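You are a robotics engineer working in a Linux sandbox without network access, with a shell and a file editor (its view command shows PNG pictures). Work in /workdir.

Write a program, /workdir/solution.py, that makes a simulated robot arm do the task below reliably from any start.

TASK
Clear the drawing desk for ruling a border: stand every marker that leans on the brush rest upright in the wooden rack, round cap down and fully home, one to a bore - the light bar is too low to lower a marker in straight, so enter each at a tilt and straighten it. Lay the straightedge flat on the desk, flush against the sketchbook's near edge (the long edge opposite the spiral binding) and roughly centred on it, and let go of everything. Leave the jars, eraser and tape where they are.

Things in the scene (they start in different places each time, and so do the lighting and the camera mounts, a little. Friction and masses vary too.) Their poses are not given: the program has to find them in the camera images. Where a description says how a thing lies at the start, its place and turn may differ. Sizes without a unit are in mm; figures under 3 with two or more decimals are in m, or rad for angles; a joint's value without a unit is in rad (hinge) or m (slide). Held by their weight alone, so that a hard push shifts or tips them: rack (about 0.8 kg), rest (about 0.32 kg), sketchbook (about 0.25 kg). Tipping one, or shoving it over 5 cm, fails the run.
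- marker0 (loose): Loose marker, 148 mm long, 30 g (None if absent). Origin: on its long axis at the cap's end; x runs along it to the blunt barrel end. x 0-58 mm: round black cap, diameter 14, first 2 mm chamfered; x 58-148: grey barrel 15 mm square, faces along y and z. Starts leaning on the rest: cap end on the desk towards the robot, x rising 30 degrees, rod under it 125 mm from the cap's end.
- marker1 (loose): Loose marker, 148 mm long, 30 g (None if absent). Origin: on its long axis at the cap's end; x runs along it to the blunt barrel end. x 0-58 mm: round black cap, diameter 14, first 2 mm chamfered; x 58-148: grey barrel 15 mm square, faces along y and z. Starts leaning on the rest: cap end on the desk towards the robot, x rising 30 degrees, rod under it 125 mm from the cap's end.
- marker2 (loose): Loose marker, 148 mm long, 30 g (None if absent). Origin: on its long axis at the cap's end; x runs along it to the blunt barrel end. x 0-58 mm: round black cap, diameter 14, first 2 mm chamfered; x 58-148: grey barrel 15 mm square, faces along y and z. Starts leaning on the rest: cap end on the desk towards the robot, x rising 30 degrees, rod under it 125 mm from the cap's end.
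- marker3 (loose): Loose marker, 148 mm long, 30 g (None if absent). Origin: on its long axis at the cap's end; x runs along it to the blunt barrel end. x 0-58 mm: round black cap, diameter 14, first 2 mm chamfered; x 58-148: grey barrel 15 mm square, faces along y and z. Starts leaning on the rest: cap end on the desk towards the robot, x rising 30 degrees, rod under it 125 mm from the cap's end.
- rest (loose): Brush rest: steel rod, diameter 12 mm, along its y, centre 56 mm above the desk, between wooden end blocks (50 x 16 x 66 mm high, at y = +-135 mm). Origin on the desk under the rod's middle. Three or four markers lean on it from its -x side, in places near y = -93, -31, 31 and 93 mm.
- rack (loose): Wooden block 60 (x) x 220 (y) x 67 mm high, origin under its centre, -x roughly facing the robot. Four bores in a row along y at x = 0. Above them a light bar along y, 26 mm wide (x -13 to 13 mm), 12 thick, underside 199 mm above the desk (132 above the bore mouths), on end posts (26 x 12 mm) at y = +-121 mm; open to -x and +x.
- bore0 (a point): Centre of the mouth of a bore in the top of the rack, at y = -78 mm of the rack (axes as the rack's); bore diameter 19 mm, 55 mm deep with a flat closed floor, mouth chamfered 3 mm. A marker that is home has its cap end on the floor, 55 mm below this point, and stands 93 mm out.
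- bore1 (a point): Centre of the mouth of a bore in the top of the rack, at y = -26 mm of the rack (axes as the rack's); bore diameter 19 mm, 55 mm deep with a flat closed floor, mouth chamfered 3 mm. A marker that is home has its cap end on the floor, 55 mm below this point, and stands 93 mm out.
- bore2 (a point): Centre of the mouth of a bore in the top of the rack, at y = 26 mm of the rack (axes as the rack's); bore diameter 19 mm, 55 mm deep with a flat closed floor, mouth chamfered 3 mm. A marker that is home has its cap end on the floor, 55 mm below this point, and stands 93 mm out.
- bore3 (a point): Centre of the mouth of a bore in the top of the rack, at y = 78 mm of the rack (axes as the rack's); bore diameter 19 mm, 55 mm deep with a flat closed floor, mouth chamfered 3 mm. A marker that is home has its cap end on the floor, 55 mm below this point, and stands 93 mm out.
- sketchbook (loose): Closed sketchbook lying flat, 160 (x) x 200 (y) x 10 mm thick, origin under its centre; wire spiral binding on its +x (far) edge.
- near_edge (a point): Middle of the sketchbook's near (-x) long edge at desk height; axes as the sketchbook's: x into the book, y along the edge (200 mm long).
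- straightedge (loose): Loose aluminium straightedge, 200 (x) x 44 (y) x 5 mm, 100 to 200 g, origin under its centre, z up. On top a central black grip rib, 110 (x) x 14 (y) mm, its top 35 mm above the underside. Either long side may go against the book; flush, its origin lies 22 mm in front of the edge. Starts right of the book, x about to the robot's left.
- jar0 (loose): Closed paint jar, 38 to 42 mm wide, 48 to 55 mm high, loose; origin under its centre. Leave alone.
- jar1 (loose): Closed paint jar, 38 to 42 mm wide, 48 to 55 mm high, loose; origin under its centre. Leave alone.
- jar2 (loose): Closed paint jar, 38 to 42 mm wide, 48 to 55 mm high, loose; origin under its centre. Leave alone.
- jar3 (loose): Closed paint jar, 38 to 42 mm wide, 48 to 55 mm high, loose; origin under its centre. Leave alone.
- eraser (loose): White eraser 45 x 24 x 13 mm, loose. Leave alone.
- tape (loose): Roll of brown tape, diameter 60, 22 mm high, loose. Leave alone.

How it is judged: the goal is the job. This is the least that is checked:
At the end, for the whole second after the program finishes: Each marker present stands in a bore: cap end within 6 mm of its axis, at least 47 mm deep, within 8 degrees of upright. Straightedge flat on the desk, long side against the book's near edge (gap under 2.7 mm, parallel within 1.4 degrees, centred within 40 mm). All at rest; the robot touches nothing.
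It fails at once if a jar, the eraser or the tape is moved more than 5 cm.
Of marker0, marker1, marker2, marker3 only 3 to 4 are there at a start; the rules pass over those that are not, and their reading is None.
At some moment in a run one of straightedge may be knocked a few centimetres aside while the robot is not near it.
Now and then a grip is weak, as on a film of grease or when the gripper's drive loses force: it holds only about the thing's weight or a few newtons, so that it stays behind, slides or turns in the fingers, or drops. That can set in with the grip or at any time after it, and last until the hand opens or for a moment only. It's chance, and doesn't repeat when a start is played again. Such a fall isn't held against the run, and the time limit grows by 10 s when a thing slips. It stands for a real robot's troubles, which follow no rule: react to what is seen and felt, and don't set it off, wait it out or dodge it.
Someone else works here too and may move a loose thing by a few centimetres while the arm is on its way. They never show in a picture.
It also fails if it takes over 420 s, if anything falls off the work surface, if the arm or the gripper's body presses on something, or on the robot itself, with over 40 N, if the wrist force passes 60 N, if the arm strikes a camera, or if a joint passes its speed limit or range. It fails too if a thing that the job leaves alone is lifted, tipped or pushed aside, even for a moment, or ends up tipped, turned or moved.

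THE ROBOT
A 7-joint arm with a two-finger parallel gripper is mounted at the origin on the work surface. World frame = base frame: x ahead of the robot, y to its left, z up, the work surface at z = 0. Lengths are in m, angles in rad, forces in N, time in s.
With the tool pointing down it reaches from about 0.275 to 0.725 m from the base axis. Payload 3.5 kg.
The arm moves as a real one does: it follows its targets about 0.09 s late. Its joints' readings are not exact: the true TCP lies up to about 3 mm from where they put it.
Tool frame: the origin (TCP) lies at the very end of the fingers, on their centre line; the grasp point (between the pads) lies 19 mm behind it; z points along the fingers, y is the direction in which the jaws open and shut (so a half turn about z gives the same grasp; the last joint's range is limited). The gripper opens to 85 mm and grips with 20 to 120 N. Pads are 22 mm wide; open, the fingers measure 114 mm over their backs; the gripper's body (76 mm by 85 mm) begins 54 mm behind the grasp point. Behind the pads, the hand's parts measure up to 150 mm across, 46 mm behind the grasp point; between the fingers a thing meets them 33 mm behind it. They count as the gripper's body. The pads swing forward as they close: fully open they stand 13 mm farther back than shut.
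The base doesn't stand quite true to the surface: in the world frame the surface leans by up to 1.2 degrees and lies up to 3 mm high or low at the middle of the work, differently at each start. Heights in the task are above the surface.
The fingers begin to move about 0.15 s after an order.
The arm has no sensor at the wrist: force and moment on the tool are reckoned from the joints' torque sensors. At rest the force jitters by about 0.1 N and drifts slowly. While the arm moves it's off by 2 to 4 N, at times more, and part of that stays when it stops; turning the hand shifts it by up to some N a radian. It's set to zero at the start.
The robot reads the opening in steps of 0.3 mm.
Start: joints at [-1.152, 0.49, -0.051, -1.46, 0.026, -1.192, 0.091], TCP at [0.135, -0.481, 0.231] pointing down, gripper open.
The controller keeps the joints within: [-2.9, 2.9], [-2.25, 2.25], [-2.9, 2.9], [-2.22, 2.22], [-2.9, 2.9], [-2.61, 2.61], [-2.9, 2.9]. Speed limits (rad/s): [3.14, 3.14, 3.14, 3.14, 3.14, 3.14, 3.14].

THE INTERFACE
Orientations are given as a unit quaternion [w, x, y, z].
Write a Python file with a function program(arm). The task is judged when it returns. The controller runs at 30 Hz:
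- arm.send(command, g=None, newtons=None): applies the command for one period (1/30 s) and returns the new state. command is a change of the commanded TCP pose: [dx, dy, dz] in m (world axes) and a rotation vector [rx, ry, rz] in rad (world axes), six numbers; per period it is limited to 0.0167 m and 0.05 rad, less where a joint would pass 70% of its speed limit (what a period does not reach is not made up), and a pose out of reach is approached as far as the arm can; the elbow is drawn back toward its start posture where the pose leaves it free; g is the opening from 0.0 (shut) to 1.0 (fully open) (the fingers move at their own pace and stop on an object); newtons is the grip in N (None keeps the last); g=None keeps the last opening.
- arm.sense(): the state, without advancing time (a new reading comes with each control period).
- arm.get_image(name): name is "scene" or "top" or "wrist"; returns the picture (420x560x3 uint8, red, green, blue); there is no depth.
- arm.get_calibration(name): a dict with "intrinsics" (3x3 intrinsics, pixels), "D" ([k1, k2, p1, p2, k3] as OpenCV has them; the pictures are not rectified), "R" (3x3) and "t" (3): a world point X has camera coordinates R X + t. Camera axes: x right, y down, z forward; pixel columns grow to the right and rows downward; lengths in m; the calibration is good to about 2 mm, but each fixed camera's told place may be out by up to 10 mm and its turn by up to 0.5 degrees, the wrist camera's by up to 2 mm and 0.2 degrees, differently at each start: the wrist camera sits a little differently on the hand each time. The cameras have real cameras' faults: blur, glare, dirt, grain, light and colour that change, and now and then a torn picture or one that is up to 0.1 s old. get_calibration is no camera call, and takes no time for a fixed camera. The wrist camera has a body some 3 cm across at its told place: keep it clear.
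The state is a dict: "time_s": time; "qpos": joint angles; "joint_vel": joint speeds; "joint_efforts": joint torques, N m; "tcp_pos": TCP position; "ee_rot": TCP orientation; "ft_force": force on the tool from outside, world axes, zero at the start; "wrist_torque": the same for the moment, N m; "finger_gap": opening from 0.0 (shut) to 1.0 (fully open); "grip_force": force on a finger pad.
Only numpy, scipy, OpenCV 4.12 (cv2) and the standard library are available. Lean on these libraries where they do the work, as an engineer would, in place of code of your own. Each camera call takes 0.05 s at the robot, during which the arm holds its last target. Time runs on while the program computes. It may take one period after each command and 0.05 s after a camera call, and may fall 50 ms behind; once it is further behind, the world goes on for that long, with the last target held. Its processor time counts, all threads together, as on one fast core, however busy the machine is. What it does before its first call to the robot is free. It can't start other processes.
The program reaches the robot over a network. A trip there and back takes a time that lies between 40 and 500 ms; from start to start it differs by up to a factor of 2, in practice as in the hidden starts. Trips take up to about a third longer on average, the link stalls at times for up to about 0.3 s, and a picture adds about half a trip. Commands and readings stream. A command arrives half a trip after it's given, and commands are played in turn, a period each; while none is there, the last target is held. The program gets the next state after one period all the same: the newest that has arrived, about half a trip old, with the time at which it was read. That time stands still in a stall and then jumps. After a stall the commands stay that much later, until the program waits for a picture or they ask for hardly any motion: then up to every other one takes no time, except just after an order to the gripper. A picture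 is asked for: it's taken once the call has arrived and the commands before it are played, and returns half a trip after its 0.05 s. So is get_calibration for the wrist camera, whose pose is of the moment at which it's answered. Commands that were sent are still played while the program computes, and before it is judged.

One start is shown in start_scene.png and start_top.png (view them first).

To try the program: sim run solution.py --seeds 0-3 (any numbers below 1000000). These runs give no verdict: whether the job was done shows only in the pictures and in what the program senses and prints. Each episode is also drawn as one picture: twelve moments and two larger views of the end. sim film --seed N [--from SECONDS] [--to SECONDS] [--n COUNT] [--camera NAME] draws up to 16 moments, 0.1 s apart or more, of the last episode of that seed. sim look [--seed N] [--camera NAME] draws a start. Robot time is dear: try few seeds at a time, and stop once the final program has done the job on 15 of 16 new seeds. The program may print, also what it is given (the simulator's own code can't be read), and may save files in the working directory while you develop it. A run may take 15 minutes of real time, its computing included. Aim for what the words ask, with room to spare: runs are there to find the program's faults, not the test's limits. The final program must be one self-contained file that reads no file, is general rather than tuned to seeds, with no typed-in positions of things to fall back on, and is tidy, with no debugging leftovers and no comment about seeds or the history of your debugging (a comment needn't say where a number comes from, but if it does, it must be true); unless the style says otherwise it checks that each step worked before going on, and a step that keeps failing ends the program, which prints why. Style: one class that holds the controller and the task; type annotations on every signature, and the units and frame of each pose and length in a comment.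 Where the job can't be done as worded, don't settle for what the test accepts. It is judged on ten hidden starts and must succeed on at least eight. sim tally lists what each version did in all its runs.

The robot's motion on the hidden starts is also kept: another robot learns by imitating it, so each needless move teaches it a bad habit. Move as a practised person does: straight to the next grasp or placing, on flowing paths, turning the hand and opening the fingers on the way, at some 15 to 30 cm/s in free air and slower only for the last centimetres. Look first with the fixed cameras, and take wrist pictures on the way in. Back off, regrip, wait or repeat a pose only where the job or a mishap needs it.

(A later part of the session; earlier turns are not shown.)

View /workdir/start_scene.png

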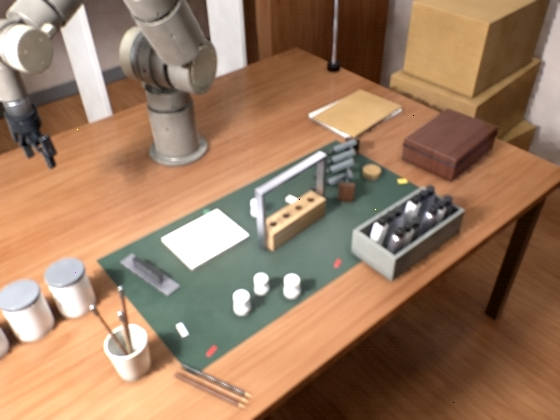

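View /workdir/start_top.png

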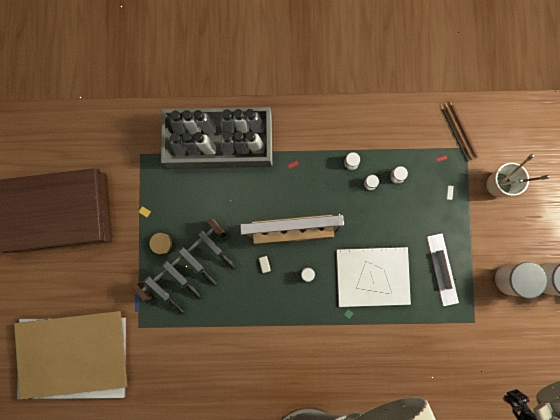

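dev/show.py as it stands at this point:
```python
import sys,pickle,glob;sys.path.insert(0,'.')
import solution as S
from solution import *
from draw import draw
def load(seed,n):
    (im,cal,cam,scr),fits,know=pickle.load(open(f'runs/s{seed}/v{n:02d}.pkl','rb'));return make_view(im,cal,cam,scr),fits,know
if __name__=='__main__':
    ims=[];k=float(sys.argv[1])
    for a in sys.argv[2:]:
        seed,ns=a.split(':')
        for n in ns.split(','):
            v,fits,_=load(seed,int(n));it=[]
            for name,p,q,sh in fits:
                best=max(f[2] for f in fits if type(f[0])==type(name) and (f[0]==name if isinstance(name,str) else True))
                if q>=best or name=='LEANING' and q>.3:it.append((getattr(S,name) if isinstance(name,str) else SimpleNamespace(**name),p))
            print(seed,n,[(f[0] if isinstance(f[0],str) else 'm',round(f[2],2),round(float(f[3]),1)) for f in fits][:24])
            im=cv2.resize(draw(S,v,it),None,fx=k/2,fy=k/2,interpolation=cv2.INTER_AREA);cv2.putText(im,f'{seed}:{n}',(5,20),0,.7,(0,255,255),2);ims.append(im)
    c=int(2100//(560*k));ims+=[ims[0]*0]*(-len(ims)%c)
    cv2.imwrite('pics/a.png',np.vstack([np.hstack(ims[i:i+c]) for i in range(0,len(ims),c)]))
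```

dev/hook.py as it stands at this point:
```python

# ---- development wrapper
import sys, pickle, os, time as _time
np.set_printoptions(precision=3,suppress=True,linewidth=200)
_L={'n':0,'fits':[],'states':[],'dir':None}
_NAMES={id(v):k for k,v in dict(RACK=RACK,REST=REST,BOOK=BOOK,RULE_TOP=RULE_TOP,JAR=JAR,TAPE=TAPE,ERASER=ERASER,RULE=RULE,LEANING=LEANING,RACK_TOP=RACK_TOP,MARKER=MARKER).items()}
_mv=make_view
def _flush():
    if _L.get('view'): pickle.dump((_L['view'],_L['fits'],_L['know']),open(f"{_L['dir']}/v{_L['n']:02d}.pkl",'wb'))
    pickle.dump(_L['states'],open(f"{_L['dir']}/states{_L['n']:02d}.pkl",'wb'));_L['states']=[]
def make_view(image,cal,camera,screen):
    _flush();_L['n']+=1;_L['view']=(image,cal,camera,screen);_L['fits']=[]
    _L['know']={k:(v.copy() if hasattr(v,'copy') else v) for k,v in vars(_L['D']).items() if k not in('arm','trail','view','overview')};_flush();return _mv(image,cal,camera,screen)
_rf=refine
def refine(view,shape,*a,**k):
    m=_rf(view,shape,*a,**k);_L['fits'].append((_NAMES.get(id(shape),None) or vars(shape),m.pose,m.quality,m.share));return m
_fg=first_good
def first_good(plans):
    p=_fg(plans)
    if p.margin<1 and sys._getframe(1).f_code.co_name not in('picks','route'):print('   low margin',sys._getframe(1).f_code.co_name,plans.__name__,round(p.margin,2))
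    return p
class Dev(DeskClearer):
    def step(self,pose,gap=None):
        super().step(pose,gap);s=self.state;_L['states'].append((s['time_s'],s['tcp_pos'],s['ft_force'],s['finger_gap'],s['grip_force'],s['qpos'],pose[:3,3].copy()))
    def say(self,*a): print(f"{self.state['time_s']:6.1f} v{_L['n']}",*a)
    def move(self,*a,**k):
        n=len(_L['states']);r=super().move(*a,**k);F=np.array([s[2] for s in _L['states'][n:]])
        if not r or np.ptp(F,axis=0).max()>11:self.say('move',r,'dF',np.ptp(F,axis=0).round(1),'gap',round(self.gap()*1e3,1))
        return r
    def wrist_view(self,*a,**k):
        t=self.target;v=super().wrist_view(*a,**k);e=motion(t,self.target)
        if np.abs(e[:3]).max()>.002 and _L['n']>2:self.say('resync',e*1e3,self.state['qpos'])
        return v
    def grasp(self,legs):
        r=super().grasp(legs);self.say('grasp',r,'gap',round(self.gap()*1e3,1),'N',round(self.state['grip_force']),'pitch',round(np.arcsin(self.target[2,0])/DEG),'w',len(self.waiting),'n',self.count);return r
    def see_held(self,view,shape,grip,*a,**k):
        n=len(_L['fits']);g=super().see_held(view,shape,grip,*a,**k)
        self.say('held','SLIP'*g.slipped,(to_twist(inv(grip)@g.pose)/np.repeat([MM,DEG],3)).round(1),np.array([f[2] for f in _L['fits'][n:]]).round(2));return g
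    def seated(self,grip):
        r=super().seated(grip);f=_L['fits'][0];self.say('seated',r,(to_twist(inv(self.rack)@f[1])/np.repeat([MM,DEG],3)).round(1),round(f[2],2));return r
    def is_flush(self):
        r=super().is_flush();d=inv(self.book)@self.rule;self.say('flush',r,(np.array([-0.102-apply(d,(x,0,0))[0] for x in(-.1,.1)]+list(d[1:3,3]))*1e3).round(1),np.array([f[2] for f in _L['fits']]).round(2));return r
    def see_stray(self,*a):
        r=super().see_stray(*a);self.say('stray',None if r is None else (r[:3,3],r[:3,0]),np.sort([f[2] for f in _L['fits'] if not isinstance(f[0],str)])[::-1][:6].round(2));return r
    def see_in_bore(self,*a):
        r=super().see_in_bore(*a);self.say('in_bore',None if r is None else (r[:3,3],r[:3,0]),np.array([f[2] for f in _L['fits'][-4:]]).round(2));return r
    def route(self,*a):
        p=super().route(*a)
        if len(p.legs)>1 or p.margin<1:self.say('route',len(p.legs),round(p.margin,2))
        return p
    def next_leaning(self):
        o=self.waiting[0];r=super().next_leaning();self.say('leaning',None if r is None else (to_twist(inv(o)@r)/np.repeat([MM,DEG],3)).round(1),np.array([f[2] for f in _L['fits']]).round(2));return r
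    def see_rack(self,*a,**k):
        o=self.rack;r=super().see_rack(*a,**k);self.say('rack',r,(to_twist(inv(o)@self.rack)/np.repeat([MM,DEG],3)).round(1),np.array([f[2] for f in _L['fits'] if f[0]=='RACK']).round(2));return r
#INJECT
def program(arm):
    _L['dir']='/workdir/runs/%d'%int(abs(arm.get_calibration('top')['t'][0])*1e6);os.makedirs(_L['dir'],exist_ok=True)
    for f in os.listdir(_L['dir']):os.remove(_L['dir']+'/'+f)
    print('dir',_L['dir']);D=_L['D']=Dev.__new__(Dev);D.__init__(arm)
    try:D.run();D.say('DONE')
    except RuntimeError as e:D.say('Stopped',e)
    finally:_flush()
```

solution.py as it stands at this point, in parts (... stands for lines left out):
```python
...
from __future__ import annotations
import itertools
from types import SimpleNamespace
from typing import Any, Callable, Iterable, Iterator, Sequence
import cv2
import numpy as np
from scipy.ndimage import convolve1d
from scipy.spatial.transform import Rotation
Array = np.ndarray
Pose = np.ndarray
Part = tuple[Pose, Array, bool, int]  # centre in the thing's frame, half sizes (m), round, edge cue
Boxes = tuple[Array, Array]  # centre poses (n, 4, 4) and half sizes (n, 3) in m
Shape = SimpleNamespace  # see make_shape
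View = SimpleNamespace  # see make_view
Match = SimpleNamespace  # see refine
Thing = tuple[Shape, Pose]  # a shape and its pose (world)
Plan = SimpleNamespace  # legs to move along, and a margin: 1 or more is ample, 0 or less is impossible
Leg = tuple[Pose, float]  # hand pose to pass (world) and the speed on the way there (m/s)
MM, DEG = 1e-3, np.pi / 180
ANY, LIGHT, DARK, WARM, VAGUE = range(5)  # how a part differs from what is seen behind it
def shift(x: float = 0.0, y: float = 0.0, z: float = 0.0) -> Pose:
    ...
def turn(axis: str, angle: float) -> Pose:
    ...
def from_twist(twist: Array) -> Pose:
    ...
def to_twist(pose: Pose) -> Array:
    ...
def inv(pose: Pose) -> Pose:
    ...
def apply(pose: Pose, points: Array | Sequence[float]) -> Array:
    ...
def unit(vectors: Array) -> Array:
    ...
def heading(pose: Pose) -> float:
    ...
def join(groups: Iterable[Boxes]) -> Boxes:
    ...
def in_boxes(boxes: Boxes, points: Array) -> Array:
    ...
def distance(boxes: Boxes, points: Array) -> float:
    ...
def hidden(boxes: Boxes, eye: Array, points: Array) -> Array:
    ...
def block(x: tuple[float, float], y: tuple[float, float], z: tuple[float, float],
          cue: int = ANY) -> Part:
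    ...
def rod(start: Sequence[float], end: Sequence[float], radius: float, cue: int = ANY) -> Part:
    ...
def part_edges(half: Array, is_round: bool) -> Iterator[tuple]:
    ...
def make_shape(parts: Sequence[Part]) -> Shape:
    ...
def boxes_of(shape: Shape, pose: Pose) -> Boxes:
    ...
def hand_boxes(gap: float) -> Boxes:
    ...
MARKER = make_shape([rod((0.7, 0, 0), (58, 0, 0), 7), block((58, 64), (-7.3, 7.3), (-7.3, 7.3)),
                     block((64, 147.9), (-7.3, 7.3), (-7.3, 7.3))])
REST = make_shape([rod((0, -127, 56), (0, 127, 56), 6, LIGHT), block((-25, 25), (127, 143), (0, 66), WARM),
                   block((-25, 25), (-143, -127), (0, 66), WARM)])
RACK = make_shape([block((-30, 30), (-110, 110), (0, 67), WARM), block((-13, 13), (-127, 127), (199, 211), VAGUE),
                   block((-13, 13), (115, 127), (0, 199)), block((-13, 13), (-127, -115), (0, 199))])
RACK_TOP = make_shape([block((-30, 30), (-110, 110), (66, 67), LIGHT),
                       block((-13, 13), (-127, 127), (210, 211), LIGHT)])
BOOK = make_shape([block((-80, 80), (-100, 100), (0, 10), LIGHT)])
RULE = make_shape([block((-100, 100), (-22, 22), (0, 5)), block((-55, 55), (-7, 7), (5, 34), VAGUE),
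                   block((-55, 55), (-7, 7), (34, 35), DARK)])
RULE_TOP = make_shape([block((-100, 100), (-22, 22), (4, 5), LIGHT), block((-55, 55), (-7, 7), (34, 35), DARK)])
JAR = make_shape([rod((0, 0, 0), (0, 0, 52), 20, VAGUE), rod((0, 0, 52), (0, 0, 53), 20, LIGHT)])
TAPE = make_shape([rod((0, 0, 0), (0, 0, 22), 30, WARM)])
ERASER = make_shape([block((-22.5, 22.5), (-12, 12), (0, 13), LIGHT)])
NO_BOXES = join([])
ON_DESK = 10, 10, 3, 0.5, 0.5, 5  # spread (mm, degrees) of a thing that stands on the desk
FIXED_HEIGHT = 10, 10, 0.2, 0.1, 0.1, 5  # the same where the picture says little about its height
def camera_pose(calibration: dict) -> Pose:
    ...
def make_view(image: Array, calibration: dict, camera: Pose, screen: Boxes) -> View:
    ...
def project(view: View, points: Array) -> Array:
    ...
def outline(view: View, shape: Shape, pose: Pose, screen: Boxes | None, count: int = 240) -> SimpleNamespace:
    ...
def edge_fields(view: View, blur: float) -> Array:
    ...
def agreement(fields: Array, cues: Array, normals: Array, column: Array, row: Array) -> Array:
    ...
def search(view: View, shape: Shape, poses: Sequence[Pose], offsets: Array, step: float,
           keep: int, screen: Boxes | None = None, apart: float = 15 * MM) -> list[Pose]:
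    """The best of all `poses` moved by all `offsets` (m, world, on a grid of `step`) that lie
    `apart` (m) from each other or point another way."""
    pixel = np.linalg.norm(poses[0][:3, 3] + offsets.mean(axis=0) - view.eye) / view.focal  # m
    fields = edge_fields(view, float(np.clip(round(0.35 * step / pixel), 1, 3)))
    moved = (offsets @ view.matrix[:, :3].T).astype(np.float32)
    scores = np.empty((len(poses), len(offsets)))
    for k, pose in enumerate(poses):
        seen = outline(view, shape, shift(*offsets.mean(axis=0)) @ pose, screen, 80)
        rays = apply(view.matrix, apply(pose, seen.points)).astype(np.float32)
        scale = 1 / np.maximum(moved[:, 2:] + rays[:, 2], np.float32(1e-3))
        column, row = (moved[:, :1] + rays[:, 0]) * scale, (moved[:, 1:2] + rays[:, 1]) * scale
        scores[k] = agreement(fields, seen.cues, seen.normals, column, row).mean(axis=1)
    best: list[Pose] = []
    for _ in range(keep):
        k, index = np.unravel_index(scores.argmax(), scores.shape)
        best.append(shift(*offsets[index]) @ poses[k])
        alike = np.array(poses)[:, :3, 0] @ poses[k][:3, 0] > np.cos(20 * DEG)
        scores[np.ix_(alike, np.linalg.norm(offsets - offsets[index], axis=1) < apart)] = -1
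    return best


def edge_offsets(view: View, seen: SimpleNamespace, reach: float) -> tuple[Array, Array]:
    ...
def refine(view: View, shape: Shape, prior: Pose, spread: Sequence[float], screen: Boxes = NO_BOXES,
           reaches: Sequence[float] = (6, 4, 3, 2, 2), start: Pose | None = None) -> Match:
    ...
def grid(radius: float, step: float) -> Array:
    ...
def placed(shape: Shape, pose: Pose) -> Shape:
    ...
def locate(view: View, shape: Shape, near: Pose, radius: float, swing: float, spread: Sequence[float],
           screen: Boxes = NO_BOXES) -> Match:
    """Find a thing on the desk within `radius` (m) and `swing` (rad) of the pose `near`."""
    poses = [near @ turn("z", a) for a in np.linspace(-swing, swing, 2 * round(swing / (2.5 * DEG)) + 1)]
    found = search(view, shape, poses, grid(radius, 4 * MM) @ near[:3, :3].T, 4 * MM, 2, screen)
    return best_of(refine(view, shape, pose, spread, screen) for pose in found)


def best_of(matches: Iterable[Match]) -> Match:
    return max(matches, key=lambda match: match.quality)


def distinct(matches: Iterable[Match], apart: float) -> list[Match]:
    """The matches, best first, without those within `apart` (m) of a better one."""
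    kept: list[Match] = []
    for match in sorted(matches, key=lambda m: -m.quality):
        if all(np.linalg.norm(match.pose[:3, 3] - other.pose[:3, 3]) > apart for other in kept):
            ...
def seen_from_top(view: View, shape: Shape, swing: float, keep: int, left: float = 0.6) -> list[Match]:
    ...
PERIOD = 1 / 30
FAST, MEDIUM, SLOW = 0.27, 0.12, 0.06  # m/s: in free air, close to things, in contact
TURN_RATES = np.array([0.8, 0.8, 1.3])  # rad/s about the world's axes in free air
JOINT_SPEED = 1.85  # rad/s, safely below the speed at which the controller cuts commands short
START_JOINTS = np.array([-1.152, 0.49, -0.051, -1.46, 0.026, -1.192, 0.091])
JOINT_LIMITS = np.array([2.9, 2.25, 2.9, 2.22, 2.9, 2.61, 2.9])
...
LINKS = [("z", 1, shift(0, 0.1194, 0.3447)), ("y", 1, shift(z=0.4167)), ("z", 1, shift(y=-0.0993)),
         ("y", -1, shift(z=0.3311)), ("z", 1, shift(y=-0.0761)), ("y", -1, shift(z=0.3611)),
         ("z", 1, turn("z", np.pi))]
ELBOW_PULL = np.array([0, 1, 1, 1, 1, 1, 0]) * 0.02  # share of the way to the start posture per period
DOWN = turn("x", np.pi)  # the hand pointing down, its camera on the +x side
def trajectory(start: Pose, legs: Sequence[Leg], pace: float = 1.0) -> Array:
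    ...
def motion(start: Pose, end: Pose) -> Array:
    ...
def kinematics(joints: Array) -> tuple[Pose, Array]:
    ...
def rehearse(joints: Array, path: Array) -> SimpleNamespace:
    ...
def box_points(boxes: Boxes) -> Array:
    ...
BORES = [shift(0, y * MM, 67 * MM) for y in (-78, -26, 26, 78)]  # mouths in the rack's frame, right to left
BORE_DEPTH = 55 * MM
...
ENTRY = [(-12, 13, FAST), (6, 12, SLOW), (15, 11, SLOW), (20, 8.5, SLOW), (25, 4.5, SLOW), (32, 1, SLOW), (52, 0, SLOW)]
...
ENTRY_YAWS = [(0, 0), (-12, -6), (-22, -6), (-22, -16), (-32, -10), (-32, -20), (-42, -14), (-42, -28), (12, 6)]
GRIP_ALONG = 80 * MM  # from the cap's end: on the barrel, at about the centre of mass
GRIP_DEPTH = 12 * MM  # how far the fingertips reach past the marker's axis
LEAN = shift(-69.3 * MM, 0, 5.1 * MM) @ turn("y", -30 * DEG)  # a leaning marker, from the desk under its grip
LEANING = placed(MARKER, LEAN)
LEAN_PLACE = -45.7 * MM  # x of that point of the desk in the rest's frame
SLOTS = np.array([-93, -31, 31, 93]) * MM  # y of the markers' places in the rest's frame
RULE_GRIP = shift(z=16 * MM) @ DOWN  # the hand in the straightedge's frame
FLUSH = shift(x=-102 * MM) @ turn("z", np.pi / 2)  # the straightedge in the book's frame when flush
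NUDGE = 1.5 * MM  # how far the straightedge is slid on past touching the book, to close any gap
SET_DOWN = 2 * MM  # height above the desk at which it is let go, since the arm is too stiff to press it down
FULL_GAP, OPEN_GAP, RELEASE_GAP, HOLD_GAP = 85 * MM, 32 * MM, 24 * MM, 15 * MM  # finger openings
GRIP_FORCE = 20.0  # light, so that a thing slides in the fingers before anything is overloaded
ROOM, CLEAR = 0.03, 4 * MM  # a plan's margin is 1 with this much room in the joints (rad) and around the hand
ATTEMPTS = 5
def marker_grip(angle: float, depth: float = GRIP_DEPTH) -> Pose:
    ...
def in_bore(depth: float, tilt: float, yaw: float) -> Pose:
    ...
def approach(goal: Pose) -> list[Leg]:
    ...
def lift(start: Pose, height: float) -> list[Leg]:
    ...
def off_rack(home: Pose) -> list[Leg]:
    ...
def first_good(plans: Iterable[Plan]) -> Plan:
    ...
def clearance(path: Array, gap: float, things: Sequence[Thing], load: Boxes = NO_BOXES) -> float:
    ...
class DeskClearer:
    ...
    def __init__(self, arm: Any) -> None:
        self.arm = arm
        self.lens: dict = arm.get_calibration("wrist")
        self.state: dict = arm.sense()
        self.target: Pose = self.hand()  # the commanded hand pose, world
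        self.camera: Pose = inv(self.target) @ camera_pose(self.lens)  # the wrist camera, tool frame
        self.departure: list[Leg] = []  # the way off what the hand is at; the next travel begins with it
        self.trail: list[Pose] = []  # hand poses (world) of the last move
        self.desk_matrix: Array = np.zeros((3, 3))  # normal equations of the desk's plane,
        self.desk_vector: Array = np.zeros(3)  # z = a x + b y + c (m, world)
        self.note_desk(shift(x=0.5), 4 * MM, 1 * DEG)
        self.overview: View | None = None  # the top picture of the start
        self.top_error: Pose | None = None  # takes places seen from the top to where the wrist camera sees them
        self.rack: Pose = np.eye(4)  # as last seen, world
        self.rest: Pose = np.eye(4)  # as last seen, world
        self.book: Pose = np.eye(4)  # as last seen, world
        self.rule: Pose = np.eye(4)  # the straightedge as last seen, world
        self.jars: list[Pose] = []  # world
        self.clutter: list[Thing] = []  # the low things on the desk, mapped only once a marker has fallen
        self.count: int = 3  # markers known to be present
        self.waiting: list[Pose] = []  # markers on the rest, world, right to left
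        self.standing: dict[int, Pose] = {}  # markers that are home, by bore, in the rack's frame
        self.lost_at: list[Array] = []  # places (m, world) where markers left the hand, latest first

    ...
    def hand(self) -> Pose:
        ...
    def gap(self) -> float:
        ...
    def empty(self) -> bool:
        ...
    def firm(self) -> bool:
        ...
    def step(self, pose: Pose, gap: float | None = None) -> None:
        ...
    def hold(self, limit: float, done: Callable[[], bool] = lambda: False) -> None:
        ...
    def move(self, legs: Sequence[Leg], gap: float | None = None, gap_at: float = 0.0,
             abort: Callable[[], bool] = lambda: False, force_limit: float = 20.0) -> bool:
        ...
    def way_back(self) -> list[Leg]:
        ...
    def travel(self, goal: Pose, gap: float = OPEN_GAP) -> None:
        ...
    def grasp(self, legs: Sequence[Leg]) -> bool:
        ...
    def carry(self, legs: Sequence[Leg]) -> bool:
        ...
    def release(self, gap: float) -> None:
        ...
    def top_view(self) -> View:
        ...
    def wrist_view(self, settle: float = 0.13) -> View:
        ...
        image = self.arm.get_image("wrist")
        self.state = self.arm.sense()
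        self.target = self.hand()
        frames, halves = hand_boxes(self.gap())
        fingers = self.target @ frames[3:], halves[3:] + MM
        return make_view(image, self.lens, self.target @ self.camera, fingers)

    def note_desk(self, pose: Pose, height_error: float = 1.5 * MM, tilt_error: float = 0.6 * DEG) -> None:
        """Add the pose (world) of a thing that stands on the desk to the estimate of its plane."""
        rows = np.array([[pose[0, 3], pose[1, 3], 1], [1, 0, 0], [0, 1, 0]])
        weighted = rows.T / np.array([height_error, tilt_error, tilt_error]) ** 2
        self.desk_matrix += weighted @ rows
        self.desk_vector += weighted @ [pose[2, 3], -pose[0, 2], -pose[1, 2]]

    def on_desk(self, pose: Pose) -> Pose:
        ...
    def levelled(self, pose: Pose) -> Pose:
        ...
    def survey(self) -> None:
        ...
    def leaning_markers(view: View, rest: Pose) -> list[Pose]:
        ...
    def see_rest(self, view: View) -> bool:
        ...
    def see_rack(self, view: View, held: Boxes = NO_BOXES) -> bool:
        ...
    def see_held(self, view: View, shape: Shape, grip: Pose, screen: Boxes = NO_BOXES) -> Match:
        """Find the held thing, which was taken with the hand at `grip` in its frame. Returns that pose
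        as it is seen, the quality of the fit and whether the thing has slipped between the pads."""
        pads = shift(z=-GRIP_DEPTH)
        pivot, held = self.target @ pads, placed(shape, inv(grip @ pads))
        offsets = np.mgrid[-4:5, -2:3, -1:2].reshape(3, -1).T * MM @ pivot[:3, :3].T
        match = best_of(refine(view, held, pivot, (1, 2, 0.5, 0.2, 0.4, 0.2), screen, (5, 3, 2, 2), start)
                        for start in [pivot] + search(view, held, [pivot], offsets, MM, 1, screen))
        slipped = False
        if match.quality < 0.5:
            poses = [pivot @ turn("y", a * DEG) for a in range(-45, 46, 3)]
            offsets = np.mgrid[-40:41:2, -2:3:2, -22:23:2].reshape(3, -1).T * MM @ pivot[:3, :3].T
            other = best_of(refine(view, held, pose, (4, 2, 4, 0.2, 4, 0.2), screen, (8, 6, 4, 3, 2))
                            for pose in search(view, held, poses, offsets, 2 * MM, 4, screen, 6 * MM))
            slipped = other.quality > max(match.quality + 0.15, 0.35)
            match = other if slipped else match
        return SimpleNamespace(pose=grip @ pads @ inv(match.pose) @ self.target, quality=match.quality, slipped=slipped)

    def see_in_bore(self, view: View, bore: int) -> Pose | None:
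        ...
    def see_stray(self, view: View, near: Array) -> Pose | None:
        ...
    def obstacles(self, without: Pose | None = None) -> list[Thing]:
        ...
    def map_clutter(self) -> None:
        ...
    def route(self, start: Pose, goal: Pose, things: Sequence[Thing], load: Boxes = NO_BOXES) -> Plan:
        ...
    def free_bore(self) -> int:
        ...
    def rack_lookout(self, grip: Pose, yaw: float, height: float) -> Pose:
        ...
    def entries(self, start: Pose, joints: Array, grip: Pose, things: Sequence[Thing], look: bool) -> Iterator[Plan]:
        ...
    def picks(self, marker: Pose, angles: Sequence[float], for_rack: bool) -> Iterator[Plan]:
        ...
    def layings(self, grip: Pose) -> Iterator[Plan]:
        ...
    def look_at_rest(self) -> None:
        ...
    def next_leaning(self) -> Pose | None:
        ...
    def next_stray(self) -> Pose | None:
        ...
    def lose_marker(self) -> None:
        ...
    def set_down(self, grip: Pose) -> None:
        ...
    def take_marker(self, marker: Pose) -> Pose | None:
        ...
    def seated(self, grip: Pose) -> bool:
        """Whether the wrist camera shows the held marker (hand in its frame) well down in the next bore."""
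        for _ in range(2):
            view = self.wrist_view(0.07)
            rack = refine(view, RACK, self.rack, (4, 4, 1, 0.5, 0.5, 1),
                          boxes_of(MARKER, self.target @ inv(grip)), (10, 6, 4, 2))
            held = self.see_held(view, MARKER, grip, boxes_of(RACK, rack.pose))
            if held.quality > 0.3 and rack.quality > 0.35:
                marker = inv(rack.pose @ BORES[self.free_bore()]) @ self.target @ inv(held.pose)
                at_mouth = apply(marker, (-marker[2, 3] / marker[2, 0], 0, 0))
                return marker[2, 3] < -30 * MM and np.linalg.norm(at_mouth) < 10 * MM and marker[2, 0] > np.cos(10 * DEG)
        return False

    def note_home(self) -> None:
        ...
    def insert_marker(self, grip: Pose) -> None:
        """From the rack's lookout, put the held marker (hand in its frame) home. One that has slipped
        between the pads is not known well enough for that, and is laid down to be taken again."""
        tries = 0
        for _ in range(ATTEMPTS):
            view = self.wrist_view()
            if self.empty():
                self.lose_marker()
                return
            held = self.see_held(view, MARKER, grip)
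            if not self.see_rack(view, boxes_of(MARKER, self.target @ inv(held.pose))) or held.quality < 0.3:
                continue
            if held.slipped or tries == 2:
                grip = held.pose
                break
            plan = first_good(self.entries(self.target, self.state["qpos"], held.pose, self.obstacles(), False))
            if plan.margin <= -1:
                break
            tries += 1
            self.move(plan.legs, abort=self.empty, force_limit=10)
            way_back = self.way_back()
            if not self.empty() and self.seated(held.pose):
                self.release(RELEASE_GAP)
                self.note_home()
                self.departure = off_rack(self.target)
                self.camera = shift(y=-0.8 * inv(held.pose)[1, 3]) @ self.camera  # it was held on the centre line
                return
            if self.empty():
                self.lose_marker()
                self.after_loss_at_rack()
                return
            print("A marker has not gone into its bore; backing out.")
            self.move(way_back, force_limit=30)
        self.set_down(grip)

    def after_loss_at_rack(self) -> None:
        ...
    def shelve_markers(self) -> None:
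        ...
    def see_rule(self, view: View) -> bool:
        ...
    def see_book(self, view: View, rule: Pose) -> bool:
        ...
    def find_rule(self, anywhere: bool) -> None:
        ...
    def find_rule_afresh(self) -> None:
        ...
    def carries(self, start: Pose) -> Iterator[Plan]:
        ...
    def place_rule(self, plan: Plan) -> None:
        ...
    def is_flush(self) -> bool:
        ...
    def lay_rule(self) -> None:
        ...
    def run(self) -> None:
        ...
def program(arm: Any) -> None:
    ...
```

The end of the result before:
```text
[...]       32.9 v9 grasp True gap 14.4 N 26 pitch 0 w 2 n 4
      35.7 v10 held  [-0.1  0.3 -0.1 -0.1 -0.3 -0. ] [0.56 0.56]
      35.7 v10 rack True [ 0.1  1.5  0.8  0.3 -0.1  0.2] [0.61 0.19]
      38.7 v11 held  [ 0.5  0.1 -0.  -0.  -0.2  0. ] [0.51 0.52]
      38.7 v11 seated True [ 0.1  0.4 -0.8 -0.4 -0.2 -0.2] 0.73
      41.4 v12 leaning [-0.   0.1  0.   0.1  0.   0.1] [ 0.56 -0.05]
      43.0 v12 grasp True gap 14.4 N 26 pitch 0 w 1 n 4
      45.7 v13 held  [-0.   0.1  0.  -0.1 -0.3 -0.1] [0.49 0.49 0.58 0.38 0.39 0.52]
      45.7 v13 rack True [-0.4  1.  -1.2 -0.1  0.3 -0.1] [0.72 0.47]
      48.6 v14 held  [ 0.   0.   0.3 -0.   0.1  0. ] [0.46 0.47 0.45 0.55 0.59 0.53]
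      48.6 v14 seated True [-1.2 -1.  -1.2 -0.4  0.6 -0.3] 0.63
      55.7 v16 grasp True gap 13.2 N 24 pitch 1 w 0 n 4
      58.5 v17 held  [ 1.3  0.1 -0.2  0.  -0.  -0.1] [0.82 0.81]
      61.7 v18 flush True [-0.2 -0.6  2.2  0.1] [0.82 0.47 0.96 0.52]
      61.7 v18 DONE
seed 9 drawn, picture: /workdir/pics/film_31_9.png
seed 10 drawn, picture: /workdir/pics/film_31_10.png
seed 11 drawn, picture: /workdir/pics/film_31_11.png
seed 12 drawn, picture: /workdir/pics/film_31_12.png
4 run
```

```bash
cd /workdir; python3 dev/show.py 1.2 9:4,7,10,12 10:10,5 11:2,9,10 12:7,13,18 | cut -c1-250; cat > dev/t9.py <<'E'
from show import *
np.set_printoptions(precision=1,suppress=True,linewidth=200)
for seed in sys.argv[1:]:
  for f in sorted(glob.glob(f'runs/s{seed}/v*'))[2:]:
    n=int(f[-6:-4]);(im,cal,cam,scr),fits,k=pickle.load(open(f,'rb'))
    if cam[2,3]>1:continue
    try:S1=pickle.load(open(f'runs/s{seed}/states{n:02d}.pkl','rb'));S0=pickle.load(open(f'runs/s{seed}/states{n-1:02d}.pkl','rb'))
    except:continue
    if len(S1)<4 or not S0:continue
    st=k['state'];print(seed,n,'pic-cmd',(st['tcp_pos']-S0[-1][6])*1e3,'later-cmd',(np.mean([s[1] for s in S1[1:4]],0)-S0[-1][6])*1e3,'vel',np.abs(st['joint_vel']).max().round(3),'dt',round(st['time_s']-S0[-1][0],2),round(S1[0][0]-st['time_s'],2))
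E
python3 dev/t9.py 9 11
```

View /workdir/pics/a.png

```text
9 4 [('m', 0.44, 0.6), ('m', 0.43, 0.6), ('m', 0.54, 0.6), ('m', 0.38, 0.6), ('m', 0.52, 0.6), ('m', 0.49, 0.6), ('RACK', 0.77, 0.5), ('RACK', 0.38, 0.5)]
9 7 [('m', 0.43, 0.6), ('m', 0.46, 0.6), ('m', 0.06, 1.0), ('m', -0.01, 1.0), ('m', 0.41, 0.7), ('m', 0.56, 0.6), ('RACK', 0.67, 0.6), ('RACK', 0.26, 0.7)]
9 10 [('m', 0.5, 0.6), ('m', 0.5, 0.6), ('RACK', 0.58, 0.6), ('RACK', 0.22, 0.5)]
9 12 [('m', 0.37, 0.6), ('m', 0.35, 0.6), ('m', 0.44, 0.7), ('m', 0.43, 0.6), ('m', 0.05, 1.0), ('m', 0.49, 0.6), ('RACK', 0.58, 0.6), ('RACK', 0.3, 0.5)]
10 10 [('m', 0.68, 0.6), ('m', 0.69, 0.6), ('RACK', 0.45, 0.6), ('RACK', 0.32, 0.5)]
10 5 [('RACK', 0.41, 0.2), ('m', 0.52, 0.6), ('m', 0.52, 0.6)]
11 2 [('REST', 0.25, 1.0), ('REST', 0.16, 1.0)]
11 9 [('m', 0.52, 0.6), ('m', 0.5, 0.6), ('RACK', 0.37, 0.7), ('RACK', 0.24, 0.7)]
11 10 [('m', 0.51, 0.6), ('m', 0.47, 0.6), ('RACK', 0.7, 0.7), ('RACK', 0.49, 0.5)]
12 7 [('m', 0.31, 0.6), ('m', 0.59, 0.6), ('RACK', 0.66, 0.7), ('RACK', 0.28, 0.7)]
12 13 [('m', 0.49, 0.6), ('m', 0.49, 0.6), ('m', 0.58, 0.6), ('m', 0.38, 0.7), ('m', 0.39, 0.7), ('m', 0.52, 0.7), ('RACK', 0.72, 0.4), ('RACK', 0.47, 0.3)]
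12 18 [('RULE', 0.82, 0.9), ('RULE', 0.47, 0.9), ('BOOK', 0.96, 0.5), ('BOOK', 0.52, 0.8)]
9 3 pic-cmd [0.2 0.7 0.2] later-cmd [-0.   0.7 -0.1] vel 0.008 dt 0.49 0.15
9 4 pic-cmd [0.5 0.1 1.1] later-cmd [-0.1  0.5 -0.3] vel 0.009 dt 0.44 0.3
9 5 pic-cmd [-0.7  0.2 -2.2] later-cmd [-0.6  0.2 -1.8] vel 0.008 dt 0.48 0.11
9 6 pic-cmd [-0.6 -1.   0.2] later-cmd [-0.1 -0.7  0.5] vel 0.003 dt 0.52 0.17
9 7 pic-cmd [0.6 1.4 0.4] later-cmd [0.7 1.2 0.6] vel 0.022 dt 0.56 0.26
9 8 pic-cmd [ 0.7 -0.8  0.5] later-cmd [ 0.5 -0.9  0.3] vel 0.01 dt 0.48 0.01
9 9 pic-cmd [-0.3 -1.6 -0.1] later-cmd [-0.7 -0.6 -0.5] vel 0.011 dt 0.47 0.14
9 10 pic-cmd [0.6 2.5 1.3] later-cmd [-0.1  2.3  0. ] vel 0.014 dt 0.49 0.12
9 11 pic-cmd [-1.3 -0.6 -2.9] later-cmd [-1.2 -0.9 -2.3] vel 0.007 dt 0.46 0.24
9 12 pic-cmd [ 0.1 -0.5  1.3] later-cmd [ 0.4 -0.6  1.1] vel 0.008 dt 0.55 0.26
9 13 pic-cmd [ 0.6 -0.1  0.1] later-cmd [ 0.6 -0.1  0.1] vel 0.004 dt 0.56 0.03
9 15 pic-cmd [-0.7  0.2  0.4] later-cmd [-0.6  0.3 -0.2] vel 0.012 dt 0.51 0.15
9 16 pic-cmd [ 1.2 -0.9 -0.1] later-cmd [ 1.1 -0.5 -0.3] vel 0.013 dt 0.47 0.17
11 3 pic-cmd [-0.   0.7 -0.3] later-cmd [-0.1  0.8 -0.3] vel 0.004 dt 0.48 0.12
11 4 pic-cmd [-0.1 -0.1  0. ] later-cmd [-0.1 -0.   0. ] vel 0.003 dt 0.54 0.13
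11 5 pic-cmd [0.5 0.3 0.7] later-cmd [0.2 0.3 0.3] vel 0.007 dt 0.48 0.18
11 6 pic-cmd [0.1 0.3 0.2] later-cmd [-0.2  0.1  0. ] vel 0.005 dt 0.56 0.28
11 7 pic-cmd [ 0.2 -0.4 -0.5] later-cmd [-0.3 -0.6 -0.8] vel 0.012 dt 0.68 0.02
11 8 pic-cmd [-0.8 -1.   0. ] later-cmd [-0.8 -0.6 -0.3] vel 0.01 dt 0.55 0.16
11 9 pic-cmd [1.2 1.8 1.4] later-cmd [0.5 1.3 0.1] vel 0.013 dt 0.48 0.13
11 10 pic-cmd [-1.  -0.9 -1.8] later-cmd [-1.  -0.9 -1.9] vel 0.001 dt 0.48 0.16
11 11 pic-cmd [ 0.1  0.1 -0.5] later-cmd [ 0.1  0.1 -0.2] vel 0.008 dt 0.51 0.02
11 12 pic-cmd [-0.8 -0.7  0.1] later-cmd [-0.3 -0.4  0.4] vel 0.01 dt 0.55 0.15
11 13 pic-cmd [1.2 2.1 1.3] later-cmd [1.  1.4 1.2] vel 0.006 dt 0.51 0.17
11 14 pic-cmd [-0.1 -1.3 -0.9] later-cmd [-0.1 -1.4 -0.9] vel 0.004 dt 0.52 0.02
11 16 pic-cmd [-0.9  0.1  0.7] later-cmd [-0.6  0.   0.2] vel 0.015 dt 0.5 0.15
11 17 pic-cmd [ 0.7 -0.6 -0.3] later-cmd [ 0.7 -0.5 -0.5] vel 0.008 dt 0.59 0.12
```

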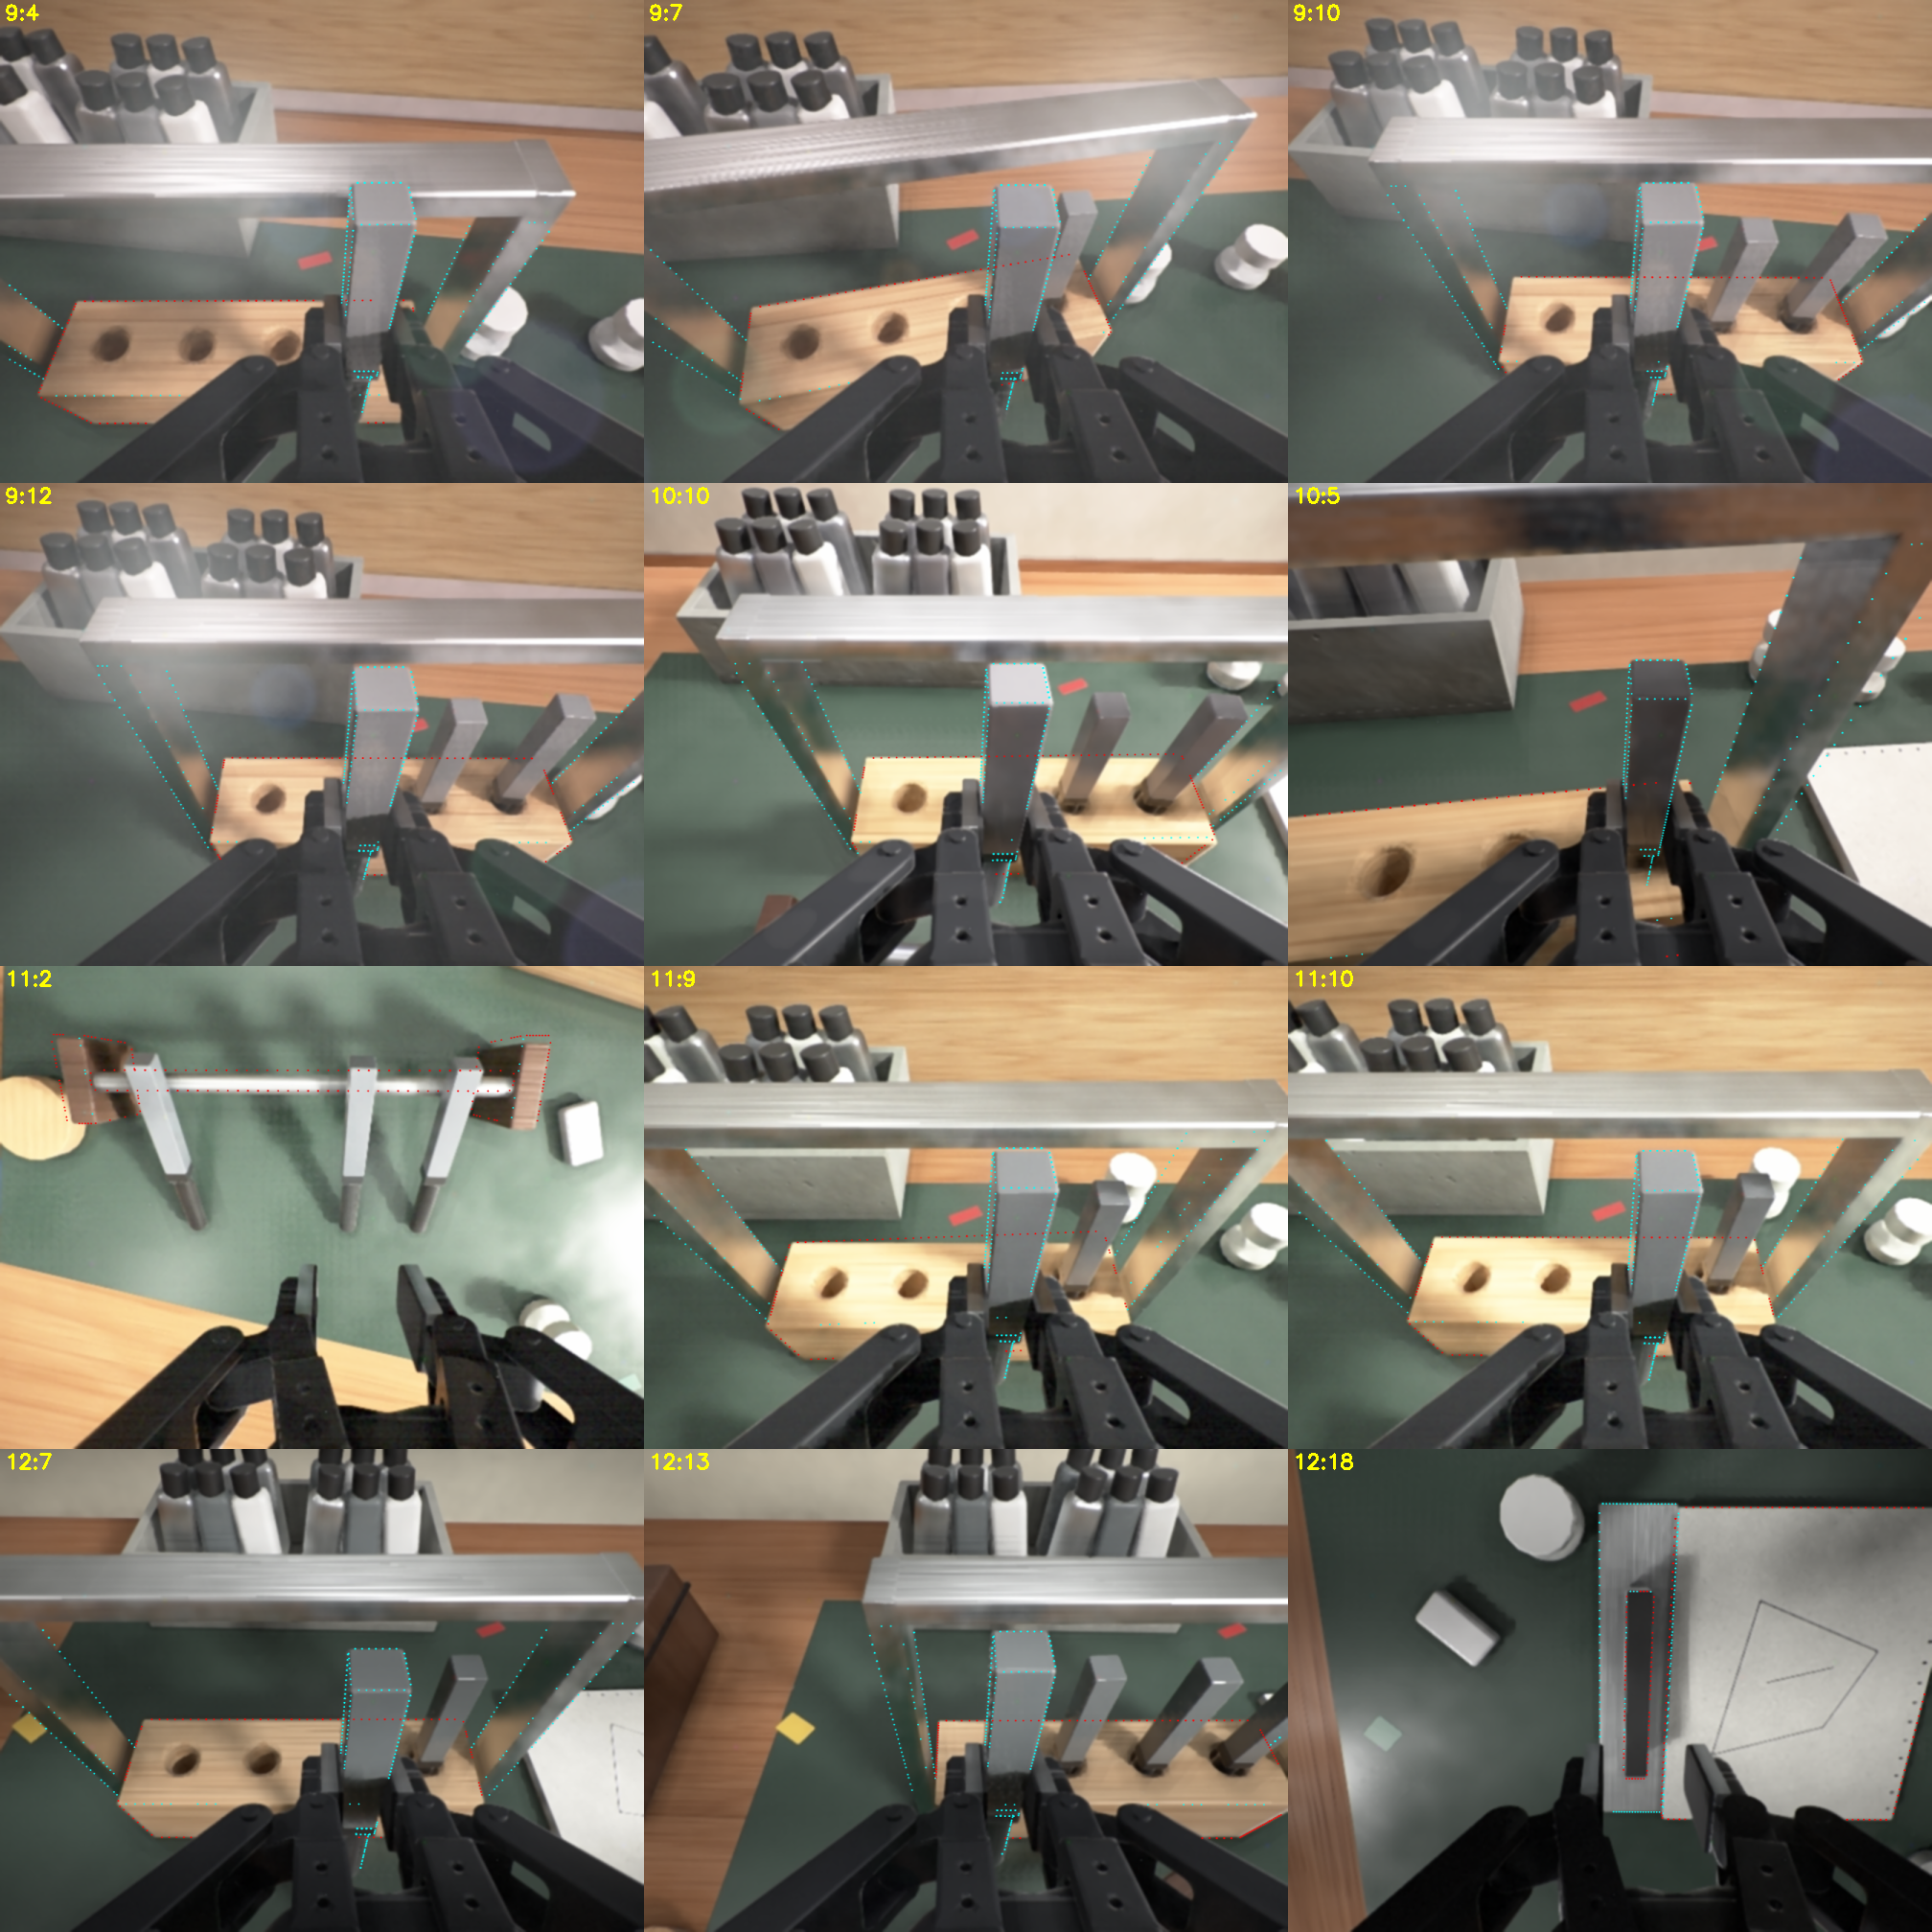

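```bash
cd /workdir; python3 - <<'E'
exec(open('dev/ed.py').read())
between("    poses = [near @ turn(\"z\", a) for a in np.linspace","\n\n\ndef best_of",'''    def nearby(pose: Pose, reach: float, step: float, angle: float, angle_step: float, keep: int) -> list[Pose]:
        turns = np.linspace(-angle, angle, 2 * round(angle / angle_step) + 1)
        return search(view, shape, [pose @ turn("z", a) for a in turns], grid(reach, step) @ near[:3, :3].T,
                      step, keep, screen)

    rough = nearby(near, radius, 4 * MM, swing, 2.5 * DEG, 2)
    fine = [nearby(pose, 7 * MM, 1.5 * MM, 3 * DEG, DEG, 1)[0] for pose in rough]
    return best_of(refine(view, shape, pose, spread, screen, (5, 4, 3, 2, 2)) for pose in fine + [near])''')
rep("np.clip(round(0.35 * step / pixel), 1, 3)","np.clip(round(0.4 * step / pixel + 0.5), 1, 3)") if 0 else None
rep('''        self.target: Pose = self.hand()  # the commanded hand pose, world
        self.camera: Pose = inv(self.target) @''','''        self.target: Pose = kinematics(START_JOINTS)[0]  # the commanded hand pose, world
        self.eyed_from: Pose = self.hand()  # the measured hand pose of the last wrist picture, world
        self.camera: Pose = inv(self.hand()) @''')
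between("    def wrist_view(","    def note_desk(",'''    def wrist_view(self, settle: float = 0.2) -> View:
        """A wrist picture after `settle` s at rest."""
        self.hold(settle)
        image = self.arm.get_image("wrist")
        self.state = self.arm.sense()
        hand = self.hand()
        # The arm rests within a millimetre or two of its target; beyond that, commands were cut short.
        error = to_twist(inv(self.target) @ hand)
        self.target = self.target @ from_twist(error * (1.0 if np.linalg.norm(error[:3]) > 4 * MM else 0.1))
        frames, halves = hand_boxes(self.gap())
        return make_view(image, self.lens, hand @ self.camera, (hand @ frames[3:], halves[3:] + MM))

''')
rep("        self.eyed_from: Pose = self.hand()  # the measured hand pose of the last wrist picture, world\n","")
rep("pivot, held = self.target @ pads,","pivot, held = self.hand() @ pads,")
rep("inv(match.pose) @ self.target,","inv(match.pose) @ self.hand(),")
s=s.replace("self.target @ inv(grip))","self.hand() @ inv(grip))").replace("self.target @ inv(held.pose)","self.hand() @ inv(held.pose)")
save()
h=open('dev/hook.py').read()
h=h.replace("e=motion(t,self.target)","e=motion(t,self.hand());_L.setdefault('err',[]).append(e[:3]*1e3)").replace(">.002 and _L['n']>2",">.0025")
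h=h.replace("D.say('DONE')","D.say('DONE','track',np.mean(_L['err'],0).round(1),np.std(_L['err'],0).round(1))")
open('dev/hook.py','w').write(h)
E
cat > dev/t10.py <<'E'
from show import *
import time
np.set_printoptions(precision=1,suppress=True,linewidth=200)
T=lambda p:to_twist(p)/np.repeat([MM,DEG],3)
for seed in sys.argv[1:]:
  for f in sorted(glob.glob(f'runs/s{seed}/v*'))[1:]:
    n=int(f[-6:-4]);v,fits,k=load(seed,n)
    D=DeskClearer.__new__(DeskClearer);vars(D).update(k);t=time.process_time()
    r=[x for x in fits if x[0]=='RACK'];h=[x for x in fits if not isinstance(x[0],str)]
    if len(r)>1 and h:
        screen=join([boxes_of(SimpleNamespace(**h[0][0]),h[0][1])]+[boxes_of(MARKER,D.rack@p) for p in D.standing.values()])
        m=locate(v,RACK,D.on_desk(D.rack),.065,12*DEG,ON_DESK,screen);print(seed,n,'rack',round(max(x[2] for x in r),2),round(m.quality,2),T(m.pose),round(time.process_time()-t,2))
    r=[x for x in fits if x[0]=='REST']
    if r:
        m=locate(v,REST,D.on_desk(D.rest),.065,12*DEG,ON_DESK);print(seed,n,'rest',round(max(x[2] for x in r),2),round(m.quality,2),T(m.pose),round(m.share,2))
E
OMP_NUM_THREADS=1 OPENBLAS_NUM_THREADS=1 python3 dev/t10.py 9 10 11 12; python3 -c "
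from solution import *;print(kinematics(START_JOINTS)[0].round(4))"
```

```text
9 2 rest 0.55 0.57 [471.4 285.5  -0.6  -0.1   0.3  -4.6] 1.0
9 4 rack 0.77 0.77 [680.6  58.2   1.2  -0.4   0.3   6.4] 0.11
9 7 rack 0.67 0.66 [680.7  58.4   3.8  -0.5   0.3   6.4] 0.13
9 10 rack 0.58 0.58 [679.5  58.7   1.6  -0.5   0.5   6.2] 0.14
9 12 rack 0.58 0.58 [681.4  59.3   3.   -0.4   0.3   6.3] 0.11
10 2 rest 0.55 0.56 [543.  106.4   2.5   0.2   0.1  -1.5] 1.0
10 4 rack 0.75 0.77 [633.4  92.    5.2   0.3  -0.1   1. ] 0.1
10 7 rack 0.69 0.69 [633.   91.7   5.1   0.5   0.3   1.2] 0.12
10 10 rack 0.45 0.63 [632.5  90.5   5.3   0.4   0.    1. ] 0.13
11 2 rest 0.25 0.32 [549.  253.6  -2.1  -0.1   0.1  14.7] 1.0
11 3 rest 0.29 0.34 [549.4 251.5  -2.1   0.1   0.1  14.5] 1.0
11 4 rest 0.31 0.33 [549.2 252.2  -2.1  -0.1  -0.   14.6] 1.0
11 6 rack 0.84 0.85 [690.9  35.3  -0.7  -0.   -0.6   0. ] 0.1
11 9 rack 0.37 0.67 [689.1  35.   -0.7  -0.7  -0.5  -0.4] 0.1
11 10 rack 0.7 0.71 [690.5  34.7   0.5  -0.7  -0.7  -0.5] 0.11
11 13 rack 0.61 0.62 [689.7  35.3   0.   -0.7  -0.8  -0.5] 0.12
12 2 rest 0.61 0.62 [447.9 305.1  -1.2  -0.1  -0.1  28.8] 1.0
12 4 rack 0.73 0.73 [602.7 213.5   4.2  -0.4  -0.8   1.2] 0.1
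12 7 rack 0.66 0.65 [603.6 215.4   5.4  -0.5  -0.9   1.1] 0.11
12 10 rack 0.61 0.61 [603.7 216.8   6.2  -0.1  -1.    1.4] 0.12
12 13 rack 0.72 0.72 [603.3 217.9   5.   -0.2  -0.7   1.3] 0.13
[[ 2.698e-01 -9.629e-01  2.000e-04  1.350e-01]
 [-9.629e-01 -2.698e-01 -2.000e-04 -4.815e-01]
 [ 2.000e-04 -2.000e-04 -1.000e+00  2.313e-01]
 [ 0.000e+00  0.000e+00  0.000e+00  1.000e+00]]
```

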